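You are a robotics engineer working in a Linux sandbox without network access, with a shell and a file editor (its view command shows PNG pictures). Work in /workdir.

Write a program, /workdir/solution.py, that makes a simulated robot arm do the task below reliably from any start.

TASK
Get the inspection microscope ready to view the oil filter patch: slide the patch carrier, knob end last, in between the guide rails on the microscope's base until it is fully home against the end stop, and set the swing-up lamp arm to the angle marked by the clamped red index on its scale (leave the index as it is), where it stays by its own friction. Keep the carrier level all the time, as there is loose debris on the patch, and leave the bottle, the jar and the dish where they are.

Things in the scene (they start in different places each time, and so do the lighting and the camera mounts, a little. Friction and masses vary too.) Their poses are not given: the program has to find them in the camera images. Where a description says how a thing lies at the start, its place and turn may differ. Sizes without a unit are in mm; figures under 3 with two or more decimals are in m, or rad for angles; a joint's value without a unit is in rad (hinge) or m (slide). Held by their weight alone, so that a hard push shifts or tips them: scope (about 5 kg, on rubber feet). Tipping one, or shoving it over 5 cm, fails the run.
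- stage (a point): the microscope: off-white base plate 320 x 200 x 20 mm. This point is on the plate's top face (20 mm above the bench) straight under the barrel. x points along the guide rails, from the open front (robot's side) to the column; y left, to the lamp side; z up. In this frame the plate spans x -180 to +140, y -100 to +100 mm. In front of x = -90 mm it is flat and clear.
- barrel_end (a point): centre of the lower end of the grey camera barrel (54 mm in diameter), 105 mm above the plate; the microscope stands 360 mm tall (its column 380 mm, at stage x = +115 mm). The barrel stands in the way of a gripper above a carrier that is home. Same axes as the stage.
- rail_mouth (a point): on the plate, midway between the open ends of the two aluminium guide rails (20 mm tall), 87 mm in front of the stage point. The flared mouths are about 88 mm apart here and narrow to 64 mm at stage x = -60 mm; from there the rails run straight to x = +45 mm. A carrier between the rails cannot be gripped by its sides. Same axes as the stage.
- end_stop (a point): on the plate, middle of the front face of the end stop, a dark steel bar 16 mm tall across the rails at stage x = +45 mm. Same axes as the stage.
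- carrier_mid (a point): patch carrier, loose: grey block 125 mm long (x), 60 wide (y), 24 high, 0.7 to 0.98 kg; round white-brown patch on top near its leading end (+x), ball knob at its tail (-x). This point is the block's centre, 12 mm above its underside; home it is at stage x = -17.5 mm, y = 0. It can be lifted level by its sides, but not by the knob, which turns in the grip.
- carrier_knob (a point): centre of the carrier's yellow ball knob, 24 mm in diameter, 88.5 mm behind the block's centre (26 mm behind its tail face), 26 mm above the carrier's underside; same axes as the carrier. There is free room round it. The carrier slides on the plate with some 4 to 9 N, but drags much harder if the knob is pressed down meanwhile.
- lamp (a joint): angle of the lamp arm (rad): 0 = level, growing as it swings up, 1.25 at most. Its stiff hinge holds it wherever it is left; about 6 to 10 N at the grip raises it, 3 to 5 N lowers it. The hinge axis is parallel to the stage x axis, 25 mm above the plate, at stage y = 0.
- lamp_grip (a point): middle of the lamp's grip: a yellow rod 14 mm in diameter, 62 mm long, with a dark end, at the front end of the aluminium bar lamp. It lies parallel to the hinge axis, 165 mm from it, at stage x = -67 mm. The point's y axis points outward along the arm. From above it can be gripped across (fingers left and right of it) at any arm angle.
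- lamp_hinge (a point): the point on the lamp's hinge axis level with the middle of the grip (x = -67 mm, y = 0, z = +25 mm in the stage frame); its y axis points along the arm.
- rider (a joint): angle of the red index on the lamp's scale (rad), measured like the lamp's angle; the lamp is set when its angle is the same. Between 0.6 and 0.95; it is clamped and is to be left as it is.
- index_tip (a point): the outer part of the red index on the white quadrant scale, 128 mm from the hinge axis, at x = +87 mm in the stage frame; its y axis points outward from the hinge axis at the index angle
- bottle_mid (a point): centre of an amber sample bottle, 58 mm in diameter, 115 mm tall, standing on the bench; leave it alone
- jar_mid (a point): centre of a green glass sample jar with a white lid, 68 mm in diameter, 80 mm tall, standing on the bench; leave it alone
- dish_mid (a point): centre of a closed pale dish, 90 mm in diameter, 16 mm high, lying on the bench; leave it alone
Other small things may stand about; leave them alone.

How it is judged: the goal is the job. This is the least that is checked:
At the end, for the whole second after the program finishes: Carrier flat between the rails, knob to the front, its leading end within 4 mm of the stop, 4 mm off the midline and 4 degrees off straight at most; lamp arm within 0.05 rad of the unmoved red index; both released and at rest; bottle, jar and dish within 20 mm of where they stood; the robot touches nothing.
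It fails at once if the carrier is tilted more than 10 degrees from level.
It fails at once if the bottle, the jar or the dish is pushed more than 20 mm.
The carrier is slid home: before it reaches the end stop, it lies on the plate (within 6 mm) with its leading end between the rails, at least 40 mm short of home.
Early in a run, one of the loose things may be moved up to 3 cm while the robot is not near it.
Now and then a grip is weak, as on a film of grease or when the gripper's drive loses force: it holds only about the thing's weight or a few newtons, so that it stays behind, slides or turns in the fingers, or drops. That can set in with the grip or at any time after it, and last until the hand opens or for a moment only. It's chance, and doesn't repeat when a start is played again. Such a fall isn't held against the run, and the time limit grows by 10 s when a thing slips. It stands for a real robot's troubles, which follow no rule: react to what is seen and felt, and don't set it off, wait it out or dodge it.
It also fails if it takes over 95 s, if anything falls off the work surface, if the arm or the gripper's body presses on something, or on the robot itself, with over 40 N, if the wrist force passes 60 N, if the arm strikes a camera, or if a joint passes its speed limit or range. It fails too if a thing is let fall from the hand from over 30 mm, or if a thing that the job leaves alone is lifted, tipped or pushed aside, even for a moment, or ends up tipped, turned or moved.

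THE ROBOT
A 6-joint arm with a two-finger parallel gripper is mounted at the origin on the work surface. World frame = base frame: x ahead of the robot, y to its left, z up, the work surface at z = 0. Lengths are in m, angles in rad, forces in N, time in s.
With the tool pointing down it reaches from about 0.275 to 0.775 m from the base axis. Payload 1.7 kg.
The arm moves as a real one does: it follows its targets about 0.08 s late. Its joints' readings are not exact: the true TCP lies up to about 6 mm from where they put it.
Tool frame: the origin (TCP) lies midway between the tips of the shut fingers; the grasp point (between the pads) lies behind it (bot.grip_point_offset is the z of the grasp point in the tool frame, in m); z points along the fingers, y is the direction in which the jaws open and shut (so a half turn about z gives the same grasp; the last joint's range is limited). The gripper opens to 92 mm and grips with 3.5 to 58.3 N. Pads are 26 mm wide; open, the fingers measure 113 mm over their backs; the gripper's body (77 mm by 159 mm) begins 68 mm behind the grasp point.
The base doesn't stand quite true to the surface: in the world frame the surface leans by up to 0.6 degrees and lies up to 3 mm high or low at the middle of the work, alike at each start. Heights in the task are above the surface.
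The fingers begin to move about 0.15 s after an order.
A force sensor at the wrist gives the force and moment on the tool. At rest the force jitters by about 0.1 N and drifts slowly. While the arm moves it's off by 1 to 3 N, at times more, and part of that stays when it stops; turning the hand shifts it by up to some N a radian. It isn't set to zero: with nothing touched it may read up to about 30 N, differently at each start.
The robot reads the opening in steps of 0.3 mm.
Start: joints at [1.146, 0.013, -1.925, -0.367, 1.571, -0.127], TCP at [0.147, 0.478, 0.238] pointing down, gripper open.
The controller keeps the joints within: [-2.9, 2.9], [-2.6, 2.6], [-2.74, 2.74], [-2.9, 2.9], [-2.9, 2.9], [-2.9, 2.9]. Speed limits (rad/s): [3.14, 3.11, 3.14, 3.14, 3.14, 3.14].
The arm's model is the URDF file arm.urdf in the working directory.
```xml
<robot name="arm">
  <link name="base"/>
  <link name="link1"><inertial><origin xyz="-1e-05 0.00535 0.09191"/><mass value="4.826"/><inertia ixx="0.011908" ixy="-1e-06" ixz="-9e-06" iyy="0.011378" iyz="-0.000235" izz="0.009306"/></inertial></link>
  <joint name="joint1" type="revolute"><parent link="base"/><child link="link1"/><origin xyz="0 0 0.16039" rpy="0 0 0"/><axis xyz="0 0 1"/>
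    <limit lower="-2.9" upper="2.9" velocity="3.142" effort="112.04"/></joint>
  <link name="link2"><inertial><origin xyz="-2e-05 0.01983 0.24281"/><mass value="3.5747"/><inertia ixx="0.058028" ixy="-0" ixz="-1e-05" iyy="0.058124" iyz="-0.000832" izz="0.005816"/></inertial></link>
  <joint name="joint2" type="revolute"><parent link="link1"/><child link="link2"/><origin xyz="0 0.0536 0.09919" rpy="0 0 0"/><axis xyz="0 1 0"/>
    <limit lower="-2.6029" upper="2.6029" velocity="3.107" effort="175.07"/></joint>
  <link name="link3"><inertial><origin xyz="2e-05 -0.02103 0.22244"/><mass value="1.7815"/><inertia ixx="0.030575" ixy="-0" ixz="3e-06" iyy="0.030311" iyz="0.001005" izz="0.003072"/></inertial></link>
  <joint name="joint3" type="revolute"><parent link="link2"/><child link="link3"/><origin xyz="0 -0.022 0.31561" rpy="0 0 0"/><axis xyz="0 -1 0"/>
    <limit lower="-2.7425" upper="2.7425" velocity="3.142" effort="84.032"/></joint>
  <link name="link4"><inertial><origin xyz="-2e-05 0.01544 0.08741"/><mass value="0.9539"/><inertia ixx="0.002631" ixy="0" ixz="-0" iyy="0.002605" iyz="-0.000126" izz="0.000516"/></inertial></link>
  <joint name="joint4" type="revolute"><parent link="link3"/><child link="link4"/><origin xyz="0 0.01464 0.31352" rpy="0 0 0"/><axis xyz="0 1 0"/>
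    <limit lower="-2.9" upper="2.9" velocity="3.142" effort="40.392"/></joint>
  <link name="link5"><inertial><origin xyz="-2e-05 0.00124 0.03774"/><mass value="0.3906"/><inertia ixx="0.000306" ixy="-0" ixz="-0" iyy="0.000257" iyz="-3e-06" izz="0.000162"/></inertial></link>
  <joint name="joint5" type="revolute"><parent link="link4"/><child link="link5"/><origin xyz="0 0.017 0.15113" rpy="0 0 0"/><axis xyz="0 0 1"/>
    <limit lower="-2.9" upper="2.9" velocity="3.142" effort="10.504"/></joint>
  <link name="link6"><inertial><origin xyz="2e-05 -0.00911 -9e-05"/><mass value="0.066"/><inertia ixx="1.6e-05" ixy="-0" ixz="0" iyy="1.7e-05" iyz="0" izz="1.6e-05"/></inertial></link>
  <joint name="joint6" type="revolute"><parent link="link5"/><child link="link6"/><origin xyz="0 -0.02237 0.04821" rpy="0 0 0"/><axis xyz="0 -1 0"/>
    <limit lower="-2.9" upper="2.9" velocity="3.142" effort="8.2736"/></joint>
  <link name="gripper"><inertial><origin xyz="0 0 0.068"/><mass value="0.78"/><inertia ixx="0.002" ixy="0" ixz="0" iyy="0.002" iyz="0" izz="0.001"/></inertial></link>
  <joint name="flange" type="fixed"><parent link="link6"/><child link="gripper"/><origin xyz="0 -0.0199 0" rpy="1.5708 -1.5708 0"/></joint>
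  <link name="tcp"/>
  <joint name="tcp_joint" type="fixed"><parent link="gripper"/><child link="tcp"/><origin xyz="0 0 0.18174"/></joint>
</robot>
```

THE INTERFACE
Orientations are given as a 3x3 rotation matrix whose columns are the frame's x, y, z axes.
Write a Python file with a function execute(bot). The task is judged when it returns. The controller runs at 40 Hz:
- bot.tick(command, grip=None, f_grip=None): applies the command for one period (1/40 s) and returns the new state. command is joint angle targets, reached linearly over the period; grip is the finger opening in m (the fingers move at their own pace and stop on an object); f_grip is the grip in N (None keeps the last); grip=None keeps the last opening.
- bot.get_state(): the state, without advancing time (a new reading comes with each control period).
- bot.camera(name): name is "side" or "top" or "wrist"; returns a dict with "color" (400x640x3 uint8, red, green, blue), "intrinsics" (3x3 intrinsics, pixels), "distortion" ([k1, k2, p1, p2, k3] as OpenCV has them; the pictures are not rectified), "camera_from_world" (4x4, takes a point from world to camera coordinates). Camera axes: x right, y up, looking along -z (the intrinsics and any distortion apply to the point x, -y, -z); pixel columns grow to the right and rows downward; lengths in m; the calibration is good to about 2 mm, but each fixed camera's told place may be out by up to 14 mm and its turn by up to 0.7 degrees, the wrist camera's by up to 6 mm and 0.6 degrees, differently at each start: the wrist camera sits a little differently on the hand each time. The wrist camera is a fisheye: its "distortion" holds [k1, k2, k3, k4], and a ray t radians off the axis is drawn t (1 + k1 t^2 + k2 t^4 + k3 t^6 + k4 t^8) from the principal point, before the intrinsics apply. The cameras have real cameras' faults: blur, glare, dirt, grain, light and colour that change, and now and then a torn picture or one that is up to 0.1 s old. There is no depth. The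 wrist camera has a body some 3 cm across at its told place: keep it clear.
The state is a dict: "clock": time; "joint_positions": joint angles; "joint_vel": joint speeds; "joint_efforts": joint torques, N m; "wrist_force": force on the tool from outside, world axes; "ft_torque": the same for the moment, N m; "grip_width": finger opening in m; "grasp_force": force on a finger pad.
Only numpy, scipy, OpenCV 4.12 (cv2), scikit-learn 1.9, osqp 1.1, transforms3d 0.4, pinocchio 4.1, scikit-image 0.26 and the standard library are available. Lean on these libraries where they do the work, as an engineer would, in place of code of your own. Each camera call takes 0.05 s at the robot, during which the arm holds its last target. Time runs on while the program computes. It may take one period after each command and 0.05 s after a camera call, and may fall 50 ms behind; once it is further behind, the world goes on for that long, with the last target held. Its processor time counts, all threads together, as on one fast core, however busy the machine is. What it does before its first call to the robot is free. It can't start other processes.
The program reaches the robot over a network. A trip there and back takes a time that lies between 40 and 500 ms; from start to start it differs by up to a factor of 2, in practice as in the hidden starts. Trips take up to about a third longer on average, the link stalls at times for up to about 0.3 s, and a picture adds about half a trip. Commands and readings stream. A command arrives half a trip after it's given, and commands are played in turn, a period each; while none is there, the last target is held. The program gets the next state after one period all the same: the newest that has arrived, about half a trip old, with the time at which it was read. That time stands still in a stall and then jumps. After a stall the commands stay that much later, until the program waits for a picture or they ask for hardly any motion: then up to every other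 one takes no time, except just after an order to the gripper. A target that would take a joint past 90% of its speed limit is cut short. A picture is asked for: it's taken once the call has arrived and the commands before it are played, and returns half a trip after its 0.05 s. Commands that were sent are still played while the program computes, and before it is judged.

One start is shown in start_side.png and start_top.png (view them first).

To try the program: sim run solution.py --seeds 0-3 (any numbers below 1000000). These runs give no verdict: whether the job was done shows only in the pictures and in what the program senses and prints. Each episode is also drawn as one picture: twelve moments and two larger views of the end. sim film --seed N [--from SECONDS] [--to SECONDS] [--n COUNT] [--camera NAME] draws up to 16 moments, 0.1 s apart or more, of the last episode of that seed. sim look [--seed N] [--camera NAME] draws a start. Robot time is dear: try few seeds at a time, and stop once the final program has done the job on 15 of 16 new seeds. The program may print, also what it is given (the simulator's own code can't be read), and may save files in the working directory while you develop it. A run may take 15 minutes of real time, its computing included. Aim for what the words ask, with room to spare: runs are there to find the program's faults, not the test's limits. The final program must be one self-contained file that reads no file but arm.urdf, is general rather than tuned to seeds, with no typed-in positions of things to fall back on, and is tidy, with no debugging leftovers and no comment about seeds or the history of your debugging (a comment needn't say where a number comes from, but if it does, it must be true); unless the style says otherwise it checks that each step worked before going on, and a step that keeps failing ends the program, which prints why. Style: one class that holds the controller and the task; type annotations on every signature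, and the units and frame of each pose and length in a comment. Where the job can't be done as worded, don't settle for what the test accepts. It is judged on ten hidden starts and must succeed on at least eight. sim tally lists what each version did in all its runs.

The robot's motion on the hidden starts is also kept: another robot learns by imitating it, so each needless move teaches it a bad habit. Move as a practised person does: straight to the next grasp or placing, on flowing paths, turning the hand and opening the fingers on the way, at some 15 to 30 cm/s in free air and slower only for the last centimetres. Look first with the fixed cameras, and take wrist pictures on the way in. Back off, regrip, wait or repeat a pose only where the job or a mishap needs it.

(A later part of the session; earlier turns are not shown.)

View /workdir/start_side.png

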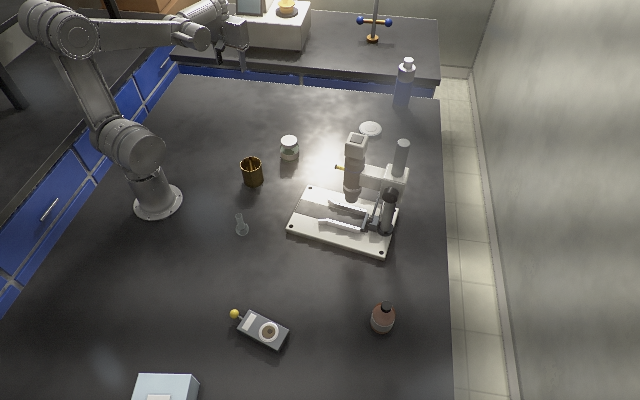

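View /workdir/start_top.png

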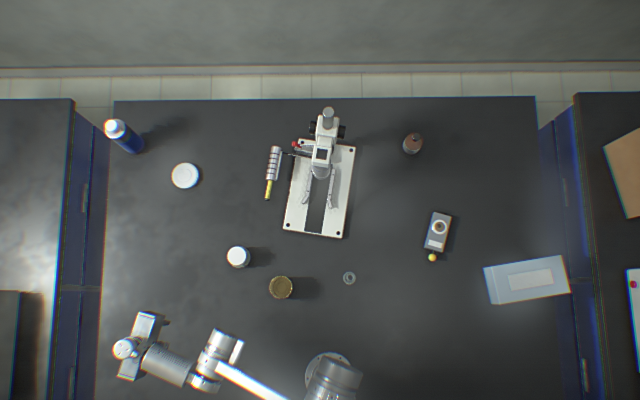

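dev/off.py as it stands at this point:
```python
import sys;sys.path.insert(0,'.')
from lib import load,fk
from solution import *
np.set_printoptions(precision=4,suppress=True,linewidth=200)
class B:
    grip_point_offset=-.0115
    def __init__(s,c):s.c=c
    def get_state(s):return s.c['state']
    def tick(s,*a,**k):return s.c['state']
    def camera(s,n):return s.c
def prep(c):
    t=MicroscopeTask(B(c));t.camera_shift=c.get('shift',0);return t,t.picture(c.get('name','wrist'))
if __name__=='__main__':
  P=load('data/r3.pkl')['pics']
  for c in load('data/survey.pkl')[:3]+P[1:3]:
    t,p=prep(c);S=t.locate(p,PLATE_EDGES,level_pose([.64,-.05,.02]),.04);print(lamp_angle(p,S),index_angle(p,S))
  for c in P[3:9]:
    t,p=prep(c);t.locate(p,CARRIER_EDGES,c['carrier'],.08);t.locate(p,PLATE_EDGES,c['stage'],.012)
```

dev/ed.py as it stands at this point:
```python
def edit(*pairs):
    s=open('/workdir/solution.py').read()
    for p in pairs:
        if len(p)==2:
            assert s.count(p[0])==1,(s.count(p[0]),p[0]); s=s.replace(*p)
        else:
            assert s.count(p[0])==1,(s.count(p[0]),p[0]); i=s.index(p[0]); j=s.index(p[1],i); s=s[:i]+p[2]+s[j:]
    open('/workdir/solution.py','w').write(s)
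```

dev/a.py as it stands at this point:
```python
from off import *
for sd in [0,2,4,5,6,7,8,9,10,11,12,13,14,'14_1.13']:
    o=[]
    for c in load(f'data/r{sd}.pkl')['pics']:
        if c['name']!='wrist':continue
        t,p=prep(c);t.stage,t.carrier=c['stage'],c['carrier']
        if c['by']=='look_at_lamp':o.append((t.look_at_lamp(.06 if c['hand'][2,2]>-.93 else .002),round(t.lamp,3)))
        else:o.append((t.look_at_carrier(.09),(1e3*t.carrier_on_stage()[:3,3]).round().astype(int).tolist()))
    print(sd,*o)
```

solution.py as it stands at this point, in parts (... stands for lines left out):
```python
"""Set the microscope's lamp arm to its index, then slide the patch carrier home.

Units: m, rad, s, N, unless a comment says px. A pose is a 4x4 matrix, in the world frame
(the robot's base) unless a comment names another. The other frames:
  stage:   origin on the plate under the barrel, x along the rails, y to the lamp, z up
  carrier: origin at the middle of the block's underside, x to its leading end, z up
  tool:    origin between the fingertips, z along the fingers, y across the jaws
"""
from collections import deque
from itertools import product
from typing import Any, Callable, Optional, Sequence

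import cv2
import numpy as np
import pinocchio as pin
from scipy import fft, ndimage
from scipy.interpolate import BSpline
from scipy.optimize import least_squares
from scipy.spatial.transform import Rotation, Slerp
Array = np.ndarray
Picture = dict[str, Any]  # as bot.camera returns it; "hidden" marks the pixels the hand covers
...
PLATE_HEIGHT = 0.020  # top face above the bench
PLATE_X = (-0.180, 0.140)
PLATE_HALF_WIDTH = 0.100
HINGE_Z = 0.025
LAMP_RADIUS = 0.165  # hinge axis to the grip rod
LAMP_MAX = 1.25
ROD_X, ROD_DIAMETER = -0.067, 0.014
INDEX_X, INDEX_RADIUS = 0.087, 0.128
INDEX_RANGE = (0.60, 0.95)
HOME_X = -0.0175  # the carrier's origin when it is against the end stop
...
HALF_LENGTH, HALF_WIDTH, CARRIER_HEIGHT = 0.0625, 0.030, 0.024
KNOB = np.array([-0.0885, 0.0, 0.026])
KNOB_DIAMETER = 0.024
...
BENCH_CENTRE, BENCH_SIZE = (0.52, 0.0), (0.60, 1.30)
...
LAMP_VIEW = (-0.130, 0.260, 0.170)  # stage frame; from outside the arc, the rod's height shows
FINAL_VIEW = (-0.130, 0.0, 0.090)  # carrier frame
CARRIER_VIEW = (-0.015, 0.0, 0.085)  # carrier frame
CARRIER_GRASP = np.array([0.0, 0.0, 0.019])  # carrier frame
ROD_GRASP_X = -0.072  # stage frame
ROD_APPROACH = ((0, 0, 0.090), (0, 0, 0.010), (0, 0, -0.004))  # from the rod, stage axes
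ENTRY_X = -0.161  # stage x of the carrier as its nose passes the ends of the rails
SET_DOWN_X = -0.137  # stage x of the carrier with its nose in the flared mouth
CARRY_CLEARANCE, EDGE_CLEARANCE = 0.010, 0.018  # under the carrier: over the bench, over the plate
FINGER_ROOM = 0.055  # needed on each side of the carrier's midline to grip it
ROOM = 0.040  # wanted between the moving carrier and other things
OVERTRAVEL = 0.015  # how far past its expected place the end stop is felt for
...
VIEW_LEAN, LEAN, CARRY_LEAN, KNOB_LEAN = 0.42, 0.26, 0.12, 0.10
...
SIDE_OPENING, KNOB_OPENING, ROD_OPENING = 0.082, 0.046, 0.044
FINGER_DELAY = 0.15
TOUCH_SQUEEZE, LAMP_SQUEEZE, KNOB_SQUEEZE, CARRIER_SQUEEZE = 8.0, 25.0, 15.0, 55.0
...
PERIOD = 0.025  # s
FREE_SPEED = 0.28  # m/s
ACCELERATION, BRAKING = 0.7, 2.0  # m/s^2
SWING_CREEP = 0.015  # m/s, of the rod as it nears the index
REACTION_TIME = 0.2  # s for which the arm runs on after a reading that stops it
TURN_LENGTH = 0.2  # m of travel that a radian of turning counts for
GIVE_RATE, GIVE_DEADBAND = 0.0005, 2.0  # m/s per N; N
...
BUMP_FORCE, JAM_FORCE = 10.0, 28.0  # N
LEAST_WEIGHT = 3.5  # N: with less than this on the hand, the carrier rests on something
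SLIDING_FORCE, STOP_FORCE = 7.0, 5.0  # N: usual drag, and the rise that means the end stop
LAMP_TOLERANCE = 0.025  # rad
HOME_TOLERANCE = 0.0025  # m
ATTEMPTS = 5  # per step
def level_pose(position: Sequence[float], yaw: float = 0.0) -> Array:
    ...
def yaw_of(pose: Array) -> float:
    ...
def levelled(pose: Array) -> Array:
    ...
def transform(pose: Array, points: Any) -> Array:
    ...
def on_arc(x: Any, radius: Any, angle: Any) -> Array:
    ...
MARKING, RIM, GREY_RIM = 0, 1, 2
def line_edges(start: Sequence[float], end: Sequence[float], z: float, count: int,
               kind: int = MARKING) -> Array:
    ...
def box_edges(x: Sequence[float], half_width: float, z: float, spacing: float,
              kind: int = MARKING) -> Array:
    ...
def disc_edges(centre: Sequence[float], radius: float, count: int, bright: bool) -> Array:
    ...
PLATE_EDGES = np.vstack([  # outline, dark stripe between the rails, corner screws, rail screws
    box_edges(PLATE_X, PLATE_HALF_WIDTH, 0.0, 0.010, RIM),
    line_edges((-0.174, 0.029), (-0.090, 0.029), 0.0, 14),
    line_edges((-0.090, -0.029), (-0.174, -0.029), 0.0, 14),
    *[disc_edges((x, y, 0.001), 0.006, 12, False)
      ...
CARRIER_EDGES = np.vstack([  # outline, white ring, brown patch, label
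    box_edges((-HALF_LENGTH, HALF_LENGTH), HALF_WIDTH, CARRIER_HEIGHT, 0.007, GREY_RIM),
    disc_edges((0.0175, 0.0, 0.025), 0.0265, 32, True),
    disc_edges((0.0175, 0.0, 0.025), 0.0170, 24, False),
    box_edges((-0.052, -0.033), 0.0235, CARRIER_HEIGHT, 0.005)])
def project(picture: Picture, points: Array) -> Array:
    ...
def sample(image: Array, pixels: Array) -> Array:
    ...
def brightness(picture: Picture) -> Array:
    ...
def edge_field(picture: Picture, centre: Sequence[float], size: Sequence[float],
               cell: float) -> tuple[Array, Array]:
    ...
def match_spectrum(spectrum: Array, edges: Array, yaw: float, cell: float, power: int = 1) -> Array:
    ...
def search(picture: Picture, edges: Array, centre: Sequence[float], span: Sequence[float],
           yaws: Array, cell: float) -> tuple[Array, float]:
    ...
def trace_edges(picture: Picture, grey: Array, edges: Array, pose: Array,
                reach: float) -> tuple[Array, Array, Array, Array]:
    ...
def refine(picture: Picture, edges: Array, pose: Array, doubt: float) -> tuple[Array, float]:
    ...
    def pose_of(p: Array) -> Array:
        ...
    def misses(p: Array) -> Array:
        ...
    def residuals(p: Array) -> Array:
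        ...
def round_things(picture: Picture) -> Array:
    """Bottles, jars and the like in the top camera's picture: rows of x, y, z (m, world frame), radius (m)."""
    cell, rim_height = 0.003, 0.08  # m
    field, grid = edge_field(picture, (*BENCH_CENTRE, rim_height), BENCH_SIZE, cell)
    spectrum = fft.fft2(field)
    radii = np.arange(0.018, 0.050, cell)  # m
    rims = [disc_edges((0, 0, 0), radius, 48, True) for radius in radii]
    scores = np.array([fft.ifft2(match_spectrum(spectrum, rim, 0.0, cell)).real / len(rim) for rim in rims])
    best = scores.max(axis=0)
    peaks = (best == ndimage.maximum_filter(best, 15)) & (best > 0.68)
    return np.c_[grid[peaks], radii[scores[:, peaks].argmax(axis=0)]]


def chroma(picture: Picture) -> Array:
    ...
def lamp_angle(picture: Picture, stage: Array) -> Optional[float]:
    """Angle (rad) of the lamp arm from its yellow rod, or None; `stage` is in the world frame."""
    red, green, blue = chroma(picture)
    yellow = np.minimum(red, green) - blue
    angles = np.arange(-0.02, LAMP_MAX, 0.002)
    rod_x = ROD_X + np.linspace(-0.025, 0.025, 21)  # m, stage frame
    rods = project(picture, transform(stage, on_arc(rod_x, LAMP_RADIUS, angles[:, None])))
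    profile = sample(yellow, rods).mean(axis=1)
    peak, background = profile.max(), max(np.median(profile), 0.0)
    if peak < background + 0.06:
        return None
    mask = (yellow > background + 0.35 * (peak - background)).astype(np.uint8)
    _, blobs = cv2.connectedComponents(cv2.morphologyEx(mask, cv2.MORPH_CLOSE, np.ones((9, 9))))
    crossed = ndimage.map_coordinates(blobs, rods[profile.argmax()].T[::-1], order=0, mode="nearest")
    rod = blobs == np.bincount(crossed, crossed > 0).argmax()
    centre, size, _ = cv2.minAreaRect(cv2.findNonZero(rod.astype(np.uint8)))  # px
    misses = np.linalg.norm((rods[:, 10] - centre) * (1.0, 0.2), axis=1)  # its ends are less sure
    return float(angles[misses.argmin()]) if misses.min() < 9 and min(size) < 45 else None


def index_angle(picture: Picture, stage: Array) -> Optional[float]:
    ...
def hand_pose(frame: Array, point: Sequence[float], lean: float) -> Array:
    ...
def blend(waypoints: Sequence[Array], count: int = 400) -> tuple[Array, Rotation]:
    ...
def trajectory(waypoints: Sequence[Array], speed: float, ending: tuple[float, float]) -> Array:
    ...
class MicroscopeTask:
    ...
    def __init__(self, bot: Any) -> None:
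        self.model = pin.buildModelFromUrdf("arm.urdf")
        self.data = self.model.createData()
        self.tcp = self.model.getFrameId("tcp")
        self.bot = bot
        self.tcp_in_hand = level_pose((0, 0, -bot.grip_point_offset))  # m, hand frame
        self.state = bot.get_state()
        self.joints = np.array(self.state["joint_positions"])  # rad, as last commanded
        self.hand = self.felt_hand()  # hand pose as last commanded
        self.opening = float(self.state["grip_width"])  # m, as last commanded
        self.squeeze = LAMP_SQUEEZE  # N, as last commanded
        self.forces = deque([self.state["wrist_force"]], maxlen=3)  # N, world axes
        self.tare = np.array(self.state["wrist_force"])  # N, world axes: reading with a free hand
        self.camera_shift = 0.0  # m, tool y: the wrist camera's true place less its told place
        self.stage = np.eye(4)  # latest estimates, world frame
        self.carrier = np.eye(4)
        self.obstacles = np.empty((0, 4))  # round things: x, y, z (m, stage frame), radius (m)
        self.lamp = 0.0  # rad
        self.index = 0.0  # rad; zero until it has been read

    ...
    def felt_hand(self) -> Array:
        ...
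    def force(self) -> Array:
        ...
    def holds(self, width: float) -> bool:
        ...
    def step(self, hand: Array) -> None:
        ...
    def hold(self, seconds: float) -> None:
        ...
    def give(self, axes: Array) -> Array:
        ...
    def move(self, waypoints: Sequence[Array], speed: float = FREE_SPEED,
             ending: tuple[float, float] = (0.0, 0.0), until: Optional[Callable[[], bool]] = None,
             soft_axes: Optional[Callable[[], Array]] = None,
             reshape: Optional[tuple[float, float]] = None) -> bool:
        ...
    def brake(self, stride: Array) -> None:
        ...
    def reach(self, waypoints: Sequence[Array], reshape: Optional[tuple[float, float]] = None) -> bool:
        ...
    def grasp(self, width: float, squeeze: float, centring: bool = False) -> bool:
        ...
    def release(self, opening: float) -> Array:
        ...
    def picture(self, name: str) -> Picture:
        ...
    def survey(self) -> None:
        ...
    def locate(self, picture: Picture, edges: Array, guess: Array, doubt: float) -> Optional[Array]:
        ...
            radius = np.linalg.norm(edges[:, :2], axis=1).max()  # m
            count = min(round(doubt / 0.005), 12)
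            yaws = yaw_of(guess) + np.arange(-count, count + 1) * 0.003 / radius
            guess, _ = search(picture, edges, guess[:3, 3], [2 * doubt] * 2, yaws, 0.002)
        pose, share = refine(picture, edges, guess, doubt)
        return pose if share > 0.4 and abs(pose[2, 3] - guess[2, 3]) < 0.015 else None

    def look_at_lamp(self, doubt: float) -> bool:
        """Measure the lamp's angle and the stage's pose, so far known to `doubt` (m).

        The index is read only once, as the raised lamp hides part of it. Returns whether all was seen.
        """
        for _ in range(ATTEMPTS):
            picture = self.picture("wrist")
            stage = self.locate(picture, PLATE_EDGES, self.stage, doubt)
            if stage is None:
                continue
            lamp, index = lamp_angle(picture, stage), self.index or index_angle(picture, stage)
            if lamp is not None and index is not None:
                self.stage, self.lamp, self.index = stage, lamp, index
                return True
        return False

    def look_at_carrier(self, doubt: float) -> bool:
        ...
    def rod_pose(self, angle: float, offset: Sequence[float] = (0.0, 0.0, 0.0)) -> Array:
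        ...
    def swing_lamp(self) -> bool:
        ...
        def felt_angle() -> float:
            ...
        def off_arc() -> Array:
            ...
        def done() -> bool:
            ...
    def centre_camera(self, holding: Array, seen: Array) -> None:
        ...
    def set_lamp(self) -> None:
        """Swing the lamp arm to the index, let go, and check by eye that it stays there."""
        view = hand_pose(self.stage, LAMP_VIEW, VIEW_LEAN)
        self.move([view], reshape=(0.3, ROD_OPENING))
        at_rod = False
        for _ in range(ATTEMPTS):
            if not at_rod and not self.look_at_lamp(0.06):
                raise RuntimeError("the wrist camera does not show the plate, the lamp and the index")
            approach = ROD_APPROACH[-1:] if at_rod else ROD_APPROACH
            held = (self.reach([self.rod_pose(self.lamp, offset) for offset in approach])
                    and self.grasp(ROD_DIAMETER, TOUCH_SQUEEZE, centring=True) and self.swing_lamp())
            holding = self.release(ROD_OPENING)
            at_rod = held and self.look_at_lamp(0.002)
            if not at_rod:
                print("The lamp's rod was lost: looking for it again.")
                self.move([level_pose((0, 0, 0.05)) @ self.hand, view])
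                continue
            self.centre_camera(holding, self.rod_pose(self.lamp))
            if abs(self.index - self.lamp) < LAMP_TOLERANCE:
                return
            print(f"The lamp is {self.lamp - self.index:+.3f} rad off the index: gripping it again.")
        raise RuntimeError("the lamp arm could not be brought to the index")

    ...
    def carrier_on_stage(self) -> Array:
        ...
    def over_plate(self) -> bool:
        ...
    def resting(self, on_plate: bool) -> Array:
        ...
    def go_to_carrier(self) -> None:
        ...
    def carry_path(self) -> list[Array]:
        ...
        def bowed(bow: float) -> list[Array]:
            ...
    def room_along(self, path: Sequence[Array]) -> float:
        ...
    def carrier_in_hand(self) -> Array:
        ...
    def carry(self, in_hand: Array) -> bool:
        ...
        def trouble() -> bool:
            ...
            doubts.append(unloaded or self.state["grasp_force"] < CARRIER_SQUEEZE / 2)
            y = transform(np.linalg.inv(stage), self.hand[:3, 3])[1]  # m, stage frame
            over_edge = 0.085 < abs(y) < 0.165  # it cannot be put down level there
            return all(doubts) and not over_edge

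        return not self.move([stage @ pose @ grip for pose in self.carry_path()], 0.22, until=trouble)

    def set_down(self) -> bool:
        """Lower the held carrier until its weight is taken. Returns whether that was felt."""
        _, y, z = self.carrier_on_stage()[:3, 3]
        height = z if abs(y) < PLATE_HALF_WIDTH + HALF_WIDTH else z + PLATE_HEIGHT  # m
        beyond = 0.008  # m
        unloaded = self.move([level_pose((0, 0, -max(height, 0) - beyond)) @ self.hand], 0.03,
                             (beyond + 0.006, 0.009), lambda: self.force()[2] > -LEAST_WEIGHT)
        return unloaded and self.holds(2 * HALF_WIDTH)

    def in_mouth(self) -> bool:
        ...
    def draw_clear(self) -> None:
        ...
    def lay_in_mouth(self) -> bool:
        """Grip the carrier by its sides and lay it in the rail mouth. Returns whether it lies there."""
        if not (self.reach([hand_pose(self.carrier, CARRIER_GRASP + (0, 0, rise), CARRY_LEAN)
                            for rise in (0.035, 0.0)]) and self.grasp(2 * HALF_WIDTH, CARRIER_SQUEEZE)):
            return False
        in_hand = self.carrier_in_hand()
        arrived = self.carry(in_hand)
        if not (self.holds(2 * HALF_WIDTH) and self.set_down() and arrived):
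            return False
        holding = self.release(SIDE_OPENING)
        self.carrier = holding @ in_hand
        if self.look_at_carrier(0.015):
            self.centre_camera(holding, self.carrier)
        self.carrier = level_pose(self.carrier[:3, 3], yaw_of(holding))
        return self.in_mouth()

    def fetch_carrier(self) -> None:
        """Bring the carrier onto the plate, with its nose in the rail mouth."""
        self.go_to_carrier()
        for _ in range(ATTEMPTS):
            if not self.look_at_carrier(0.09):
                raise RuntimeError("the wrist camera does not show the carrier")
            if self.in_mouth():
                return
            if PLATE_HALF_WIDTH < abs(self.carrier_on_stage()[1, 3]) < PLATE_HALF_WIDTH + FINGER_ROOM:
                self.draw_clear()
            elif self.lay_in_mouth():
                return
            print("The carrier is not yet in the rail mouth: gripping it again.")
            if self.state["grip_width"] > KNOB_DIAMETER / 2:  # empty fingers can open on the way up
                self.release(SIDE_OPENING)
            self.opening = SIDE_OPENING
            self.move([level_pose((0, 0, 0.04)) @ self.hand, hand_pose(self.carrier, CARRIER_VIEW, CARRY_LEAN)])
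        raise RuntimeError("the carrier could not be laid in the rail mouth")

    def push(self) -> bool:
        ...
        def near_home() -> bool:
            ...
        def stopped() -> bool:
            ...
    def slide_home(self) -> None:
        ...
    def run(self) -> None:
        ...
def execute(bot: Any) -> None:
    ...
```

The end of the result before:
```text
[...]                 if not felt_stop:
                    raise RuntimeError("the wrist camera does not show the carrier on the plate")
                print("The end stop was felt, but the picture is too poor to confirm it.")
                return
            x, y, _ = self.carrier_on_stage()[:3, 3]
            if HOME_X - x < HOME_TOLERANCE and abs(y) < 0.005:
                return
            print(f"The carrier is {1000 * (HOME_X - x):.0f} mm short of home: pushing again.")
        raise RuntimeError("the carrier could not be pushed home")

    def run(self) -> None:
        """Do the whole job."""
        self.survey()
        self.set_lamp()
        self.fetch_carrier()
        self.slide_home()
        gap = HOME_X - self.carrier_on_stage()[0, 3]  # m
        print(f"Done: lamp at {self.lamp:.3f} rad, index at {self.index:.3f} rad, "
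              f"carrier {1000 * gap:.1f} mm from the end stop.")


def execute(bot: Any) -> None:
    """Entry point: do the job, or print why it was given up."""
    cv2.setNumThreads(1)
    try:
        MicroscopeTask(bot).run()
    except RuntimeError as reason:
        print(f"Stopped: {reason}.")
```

```bash
cd /workdir; cat > dev/b.py <<'E'
from off import *
import solution,inspect
exec(inspect.getsource(lamp_angle).replace("    return float(angles[m","    print('   size',np.round(size),'miss',(rods[misses.argmin(),10]-centre).round(1),round(peak,2),round(background,2),end=' ')\n    return float(angles[m"))
for sd in [0,2,4,5,6,7,8,9,11,12,13,14]:
    for c in [c for c in load(f'data/r{sd}.pkl')['pics'] if c['by']=='look_at_lamp']:
        t,p=prep(c);first=c['state']['clock']<5;S=t.locate(p,PLATE_EDGES,c['stage'],.06 if first else .002)
        print(sd,round(c['hand'][2,2],3),round(refine(p,PLATE_EDGES,S if first else c['stage'],.002)[1],2),end='');print(S is not None and lamp_angle(p,S))
E
python dev/b.py
```

```text
0 -0.913 0.89   size [62. 18.] miss [0.  2.5] 0.35 0.0 0.05399999999999994
0 -0.966 0.61   size [ 28. 122.] miss [-0.1  0.9] 0.47 0.0 0.8439999999999992
2 -0.913 0.9   size [64. 19.] miss [-0.1  1.7] 0.51 0.03 0.15399999999999986
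2 -0.966 0.69   size [ 26. 121.] miss [-0.1  1.1] 0.48 0.01 0.9119999999999991
4 -0.913 0.89   size [66. 19.] miss [0.1 3.3] 0.51 0.0 0.26999999999999974
4 -0.966 0.63   size [ 28. 122.] miss [ 0.1 -1.1] 0.53 0.0 0.8319999999999993
5 -0.913 0.91   size [62. 16.] miss [0.  2.6] 0.49 0.0 0.0939999999999999
5 -0.966 0.57   size [112.  26.] miss [-0.2  7.5] 0.43 0.0 0.9139999999999991
6 -0.913 0.92   size [63. 18.] miss [0.1 2.4] 0.46 0.0 0.051999999999999935
6 -0.966 0.74   size [ 27. 124.] miss [0.1 2.1] 0.49 0.0 0.6799999999999994
7 -0.913 0.9   size [60. 16.] miss [0.1 3. ] 0.5 0.0 0.06799999999999992
7 -0.966 0.6   size [ 27. 121.] miss [-0.   0.9] 0.57 0.0 0.8159999999999993
8 -0.913 0.9   size [63. 18.] miss [-0.   1.5] 0.52 0.0 0.06599999999999992
8 -0.966 0.75   size [124.  28.] miss [-0.   2.3] 0.52 0.0 0.7259999999999993
9 -0.913 0.89   size [67. 19.] miss [0.  1.7] 0.41 0.0 0.2359999999999998
9 -0.966 0.54   size [113.  24.] miss [-0.1  0.3] 0.42 0.0 0.9479999999999992
11 -0.913 0.92   size [61. 20.] miss [0.1 3.6] 0.49 0.0 0.06599999999999992
11 -0.966 0.75   size [120.  28.] miss [0.2 0.9] 0.6 0.0 0.7879999999999993
12 -0.913 0.87   size [68. 17.] miss [-0.1  3.6] 0.6 0.0 0.26799999999999974
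12 -0.966 0.6   size [ 27. 121.] miss [-0.2  4.5] 0.62 0.0 0.9439999999999992
13 -0.913 0.88   size [67. 19.] miss [0.1 2. ] 0.5 0.0 0.2279999999999998
13 -0.966 0.57   size [114.  24.] miss [0.1 1.6] 0.53 0.0 0.9479999999999992
14 -0.913 0.87   size [65. 18.] miss [0.1 3.1] 0.44 0.0 0.25999999999999973
14 -0.966 0.73   size [121.  28.] miss [0.  2.9] 0.47 0.0 0.8039999999999993
```

```bash
cd /workdir; cat > dev/e.py <<'E'
from ed import edit
edit(
('"""Bottles, jars and the like in the top camera\'s picture: rows of x, y, z (m, world frame), radius (m)."""','"""Bottles, jars and the like, seen from the top: rows of x, y, z (m, world frame), radius (m)."""'),
('''            self.move([level_pose((0, 0, 0.04)) @ self.hand, hand_pose(self.carrier, CARRIER_VIEW''','''            self.move([level_pose((0, 0, 0.04)) @ self.hand,
                       hand_pose(self.carrier, CARRIER_VIEW'''),
('''    def set_down(self) -> bool:
        """Lower the held carrier until its weight is taken. Returns whether that was felt."""
''','''    def set_down(self, in_hand: Array) -> bool:
        """Lower the carrier, held at pose `in_hand` (hand frame). Returns whether it was felt to land."""
        self.carrier = self.hand @ in_hand
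'''),('self.set_down()','self.set_down(in_hand)'),
('  tool:    origin between the fingertips, z along the fingers, y across the jaws','  hand:    origin at the grasp point, z along the fingers, y across the jaws'),
('m, tool y:','m, hand y:'),
)
E
python dev/e.py; grep -n -i -E "dbg|seed|debug" solution.py; sim run solution.py --seeds 100-107 | sed 's/(forces smoothed.*limit)//' | grep -v printed:
```

```text
seed 100: ran (25.07 s, 0.24 s of it while the program computed)
  peaks : {'wrist_N': 25.84, 'joint_speed': 0.28}
    Done: lamp at 0.730 rad, index at 0.742 rad, carrier 0.3 mm from the end stop.
seed 101: ran (23.1 s, 0.23 s of it while the program computed)
  peaks : {'wrist_N': 26.86, 'joint_speed': 0.25}
    Done: lamp at 0.626 rad, index at 0.625 rad, carrier -0.3 mm from the end stop.
seed 102: ran (25.15 s, 0.27 s of it while the program computed)
  peaks : {'wrist_N': 17.58, 'joint_speed': 0.27}
    Done: lamp at 0.800 rad, index at 0.814 rad, carrier 0.3 mm from the end stop.
seed 103: ran (26.2 s, 0.27 s of it while the program computed)
  peaks : {'wrist_N': 24.53, 'joint_speed': 0.26}
    Done: lamp at 0.914 rad, index at 0.896 rad, carrier -0.2 mm from the end stop.
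seed 104: ran (25.16 s, 0.25 s of it while the program computed)
  peaks : {'wrist_N': 28.63, 'joint_speed': 0.29}
    Done: lamp at 0.834 rad, index at 0.847 rad, carrier 0.6 mm from the end stop.
seed 105: ran (25.94 s, 0.25 s of it while the program computed)
  peaks : {'wrist_N': 25.38, 'joint_speed': 0.27}
    Done: lamp at 0.880 rad, index at 0.884 rad, carrier 0.3 mm from the end stop.
seed 106: ran (24.6 s, 0.26 s of it while the program computed)
  peaks : {'wrist_N': 22.08, 'joint_speed': 0.25}
    Done: lamp at 0.764 rad, index at 0.751 rad, carrier -1.2 mm from the end stop.
seed 107: ran (25.97 s, 0.25 s of it while the program computed)
  peaks : {'wrist_N': 31.77, 'joint_speed': 0.25}
    Done: lamp at 0.790 rad, index at 0.784 rad, carrier 0.2 mm from the end stop.
seed 100 drawn, picture: /workdir/pics/film_48_100.png
seed 101 drawn, picture: /workdir/pics/film_48_101.png
seed 102 drawn, picture: /workdir/pics/film_48_102.png
seed 103 drawn, picture: /workdir/pics/film_48_103.png
seed 104 drawn, picture: /workdir/pics/film_48_104.png
seed 105 drawn, picture: /workdir/pics/film_48_105.png
seed 106 drawn, picture: /workdir/pics/film_48_106.png
seed 107 drawn, picture: /workdir/pics/film_48_107.png
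8 run
```

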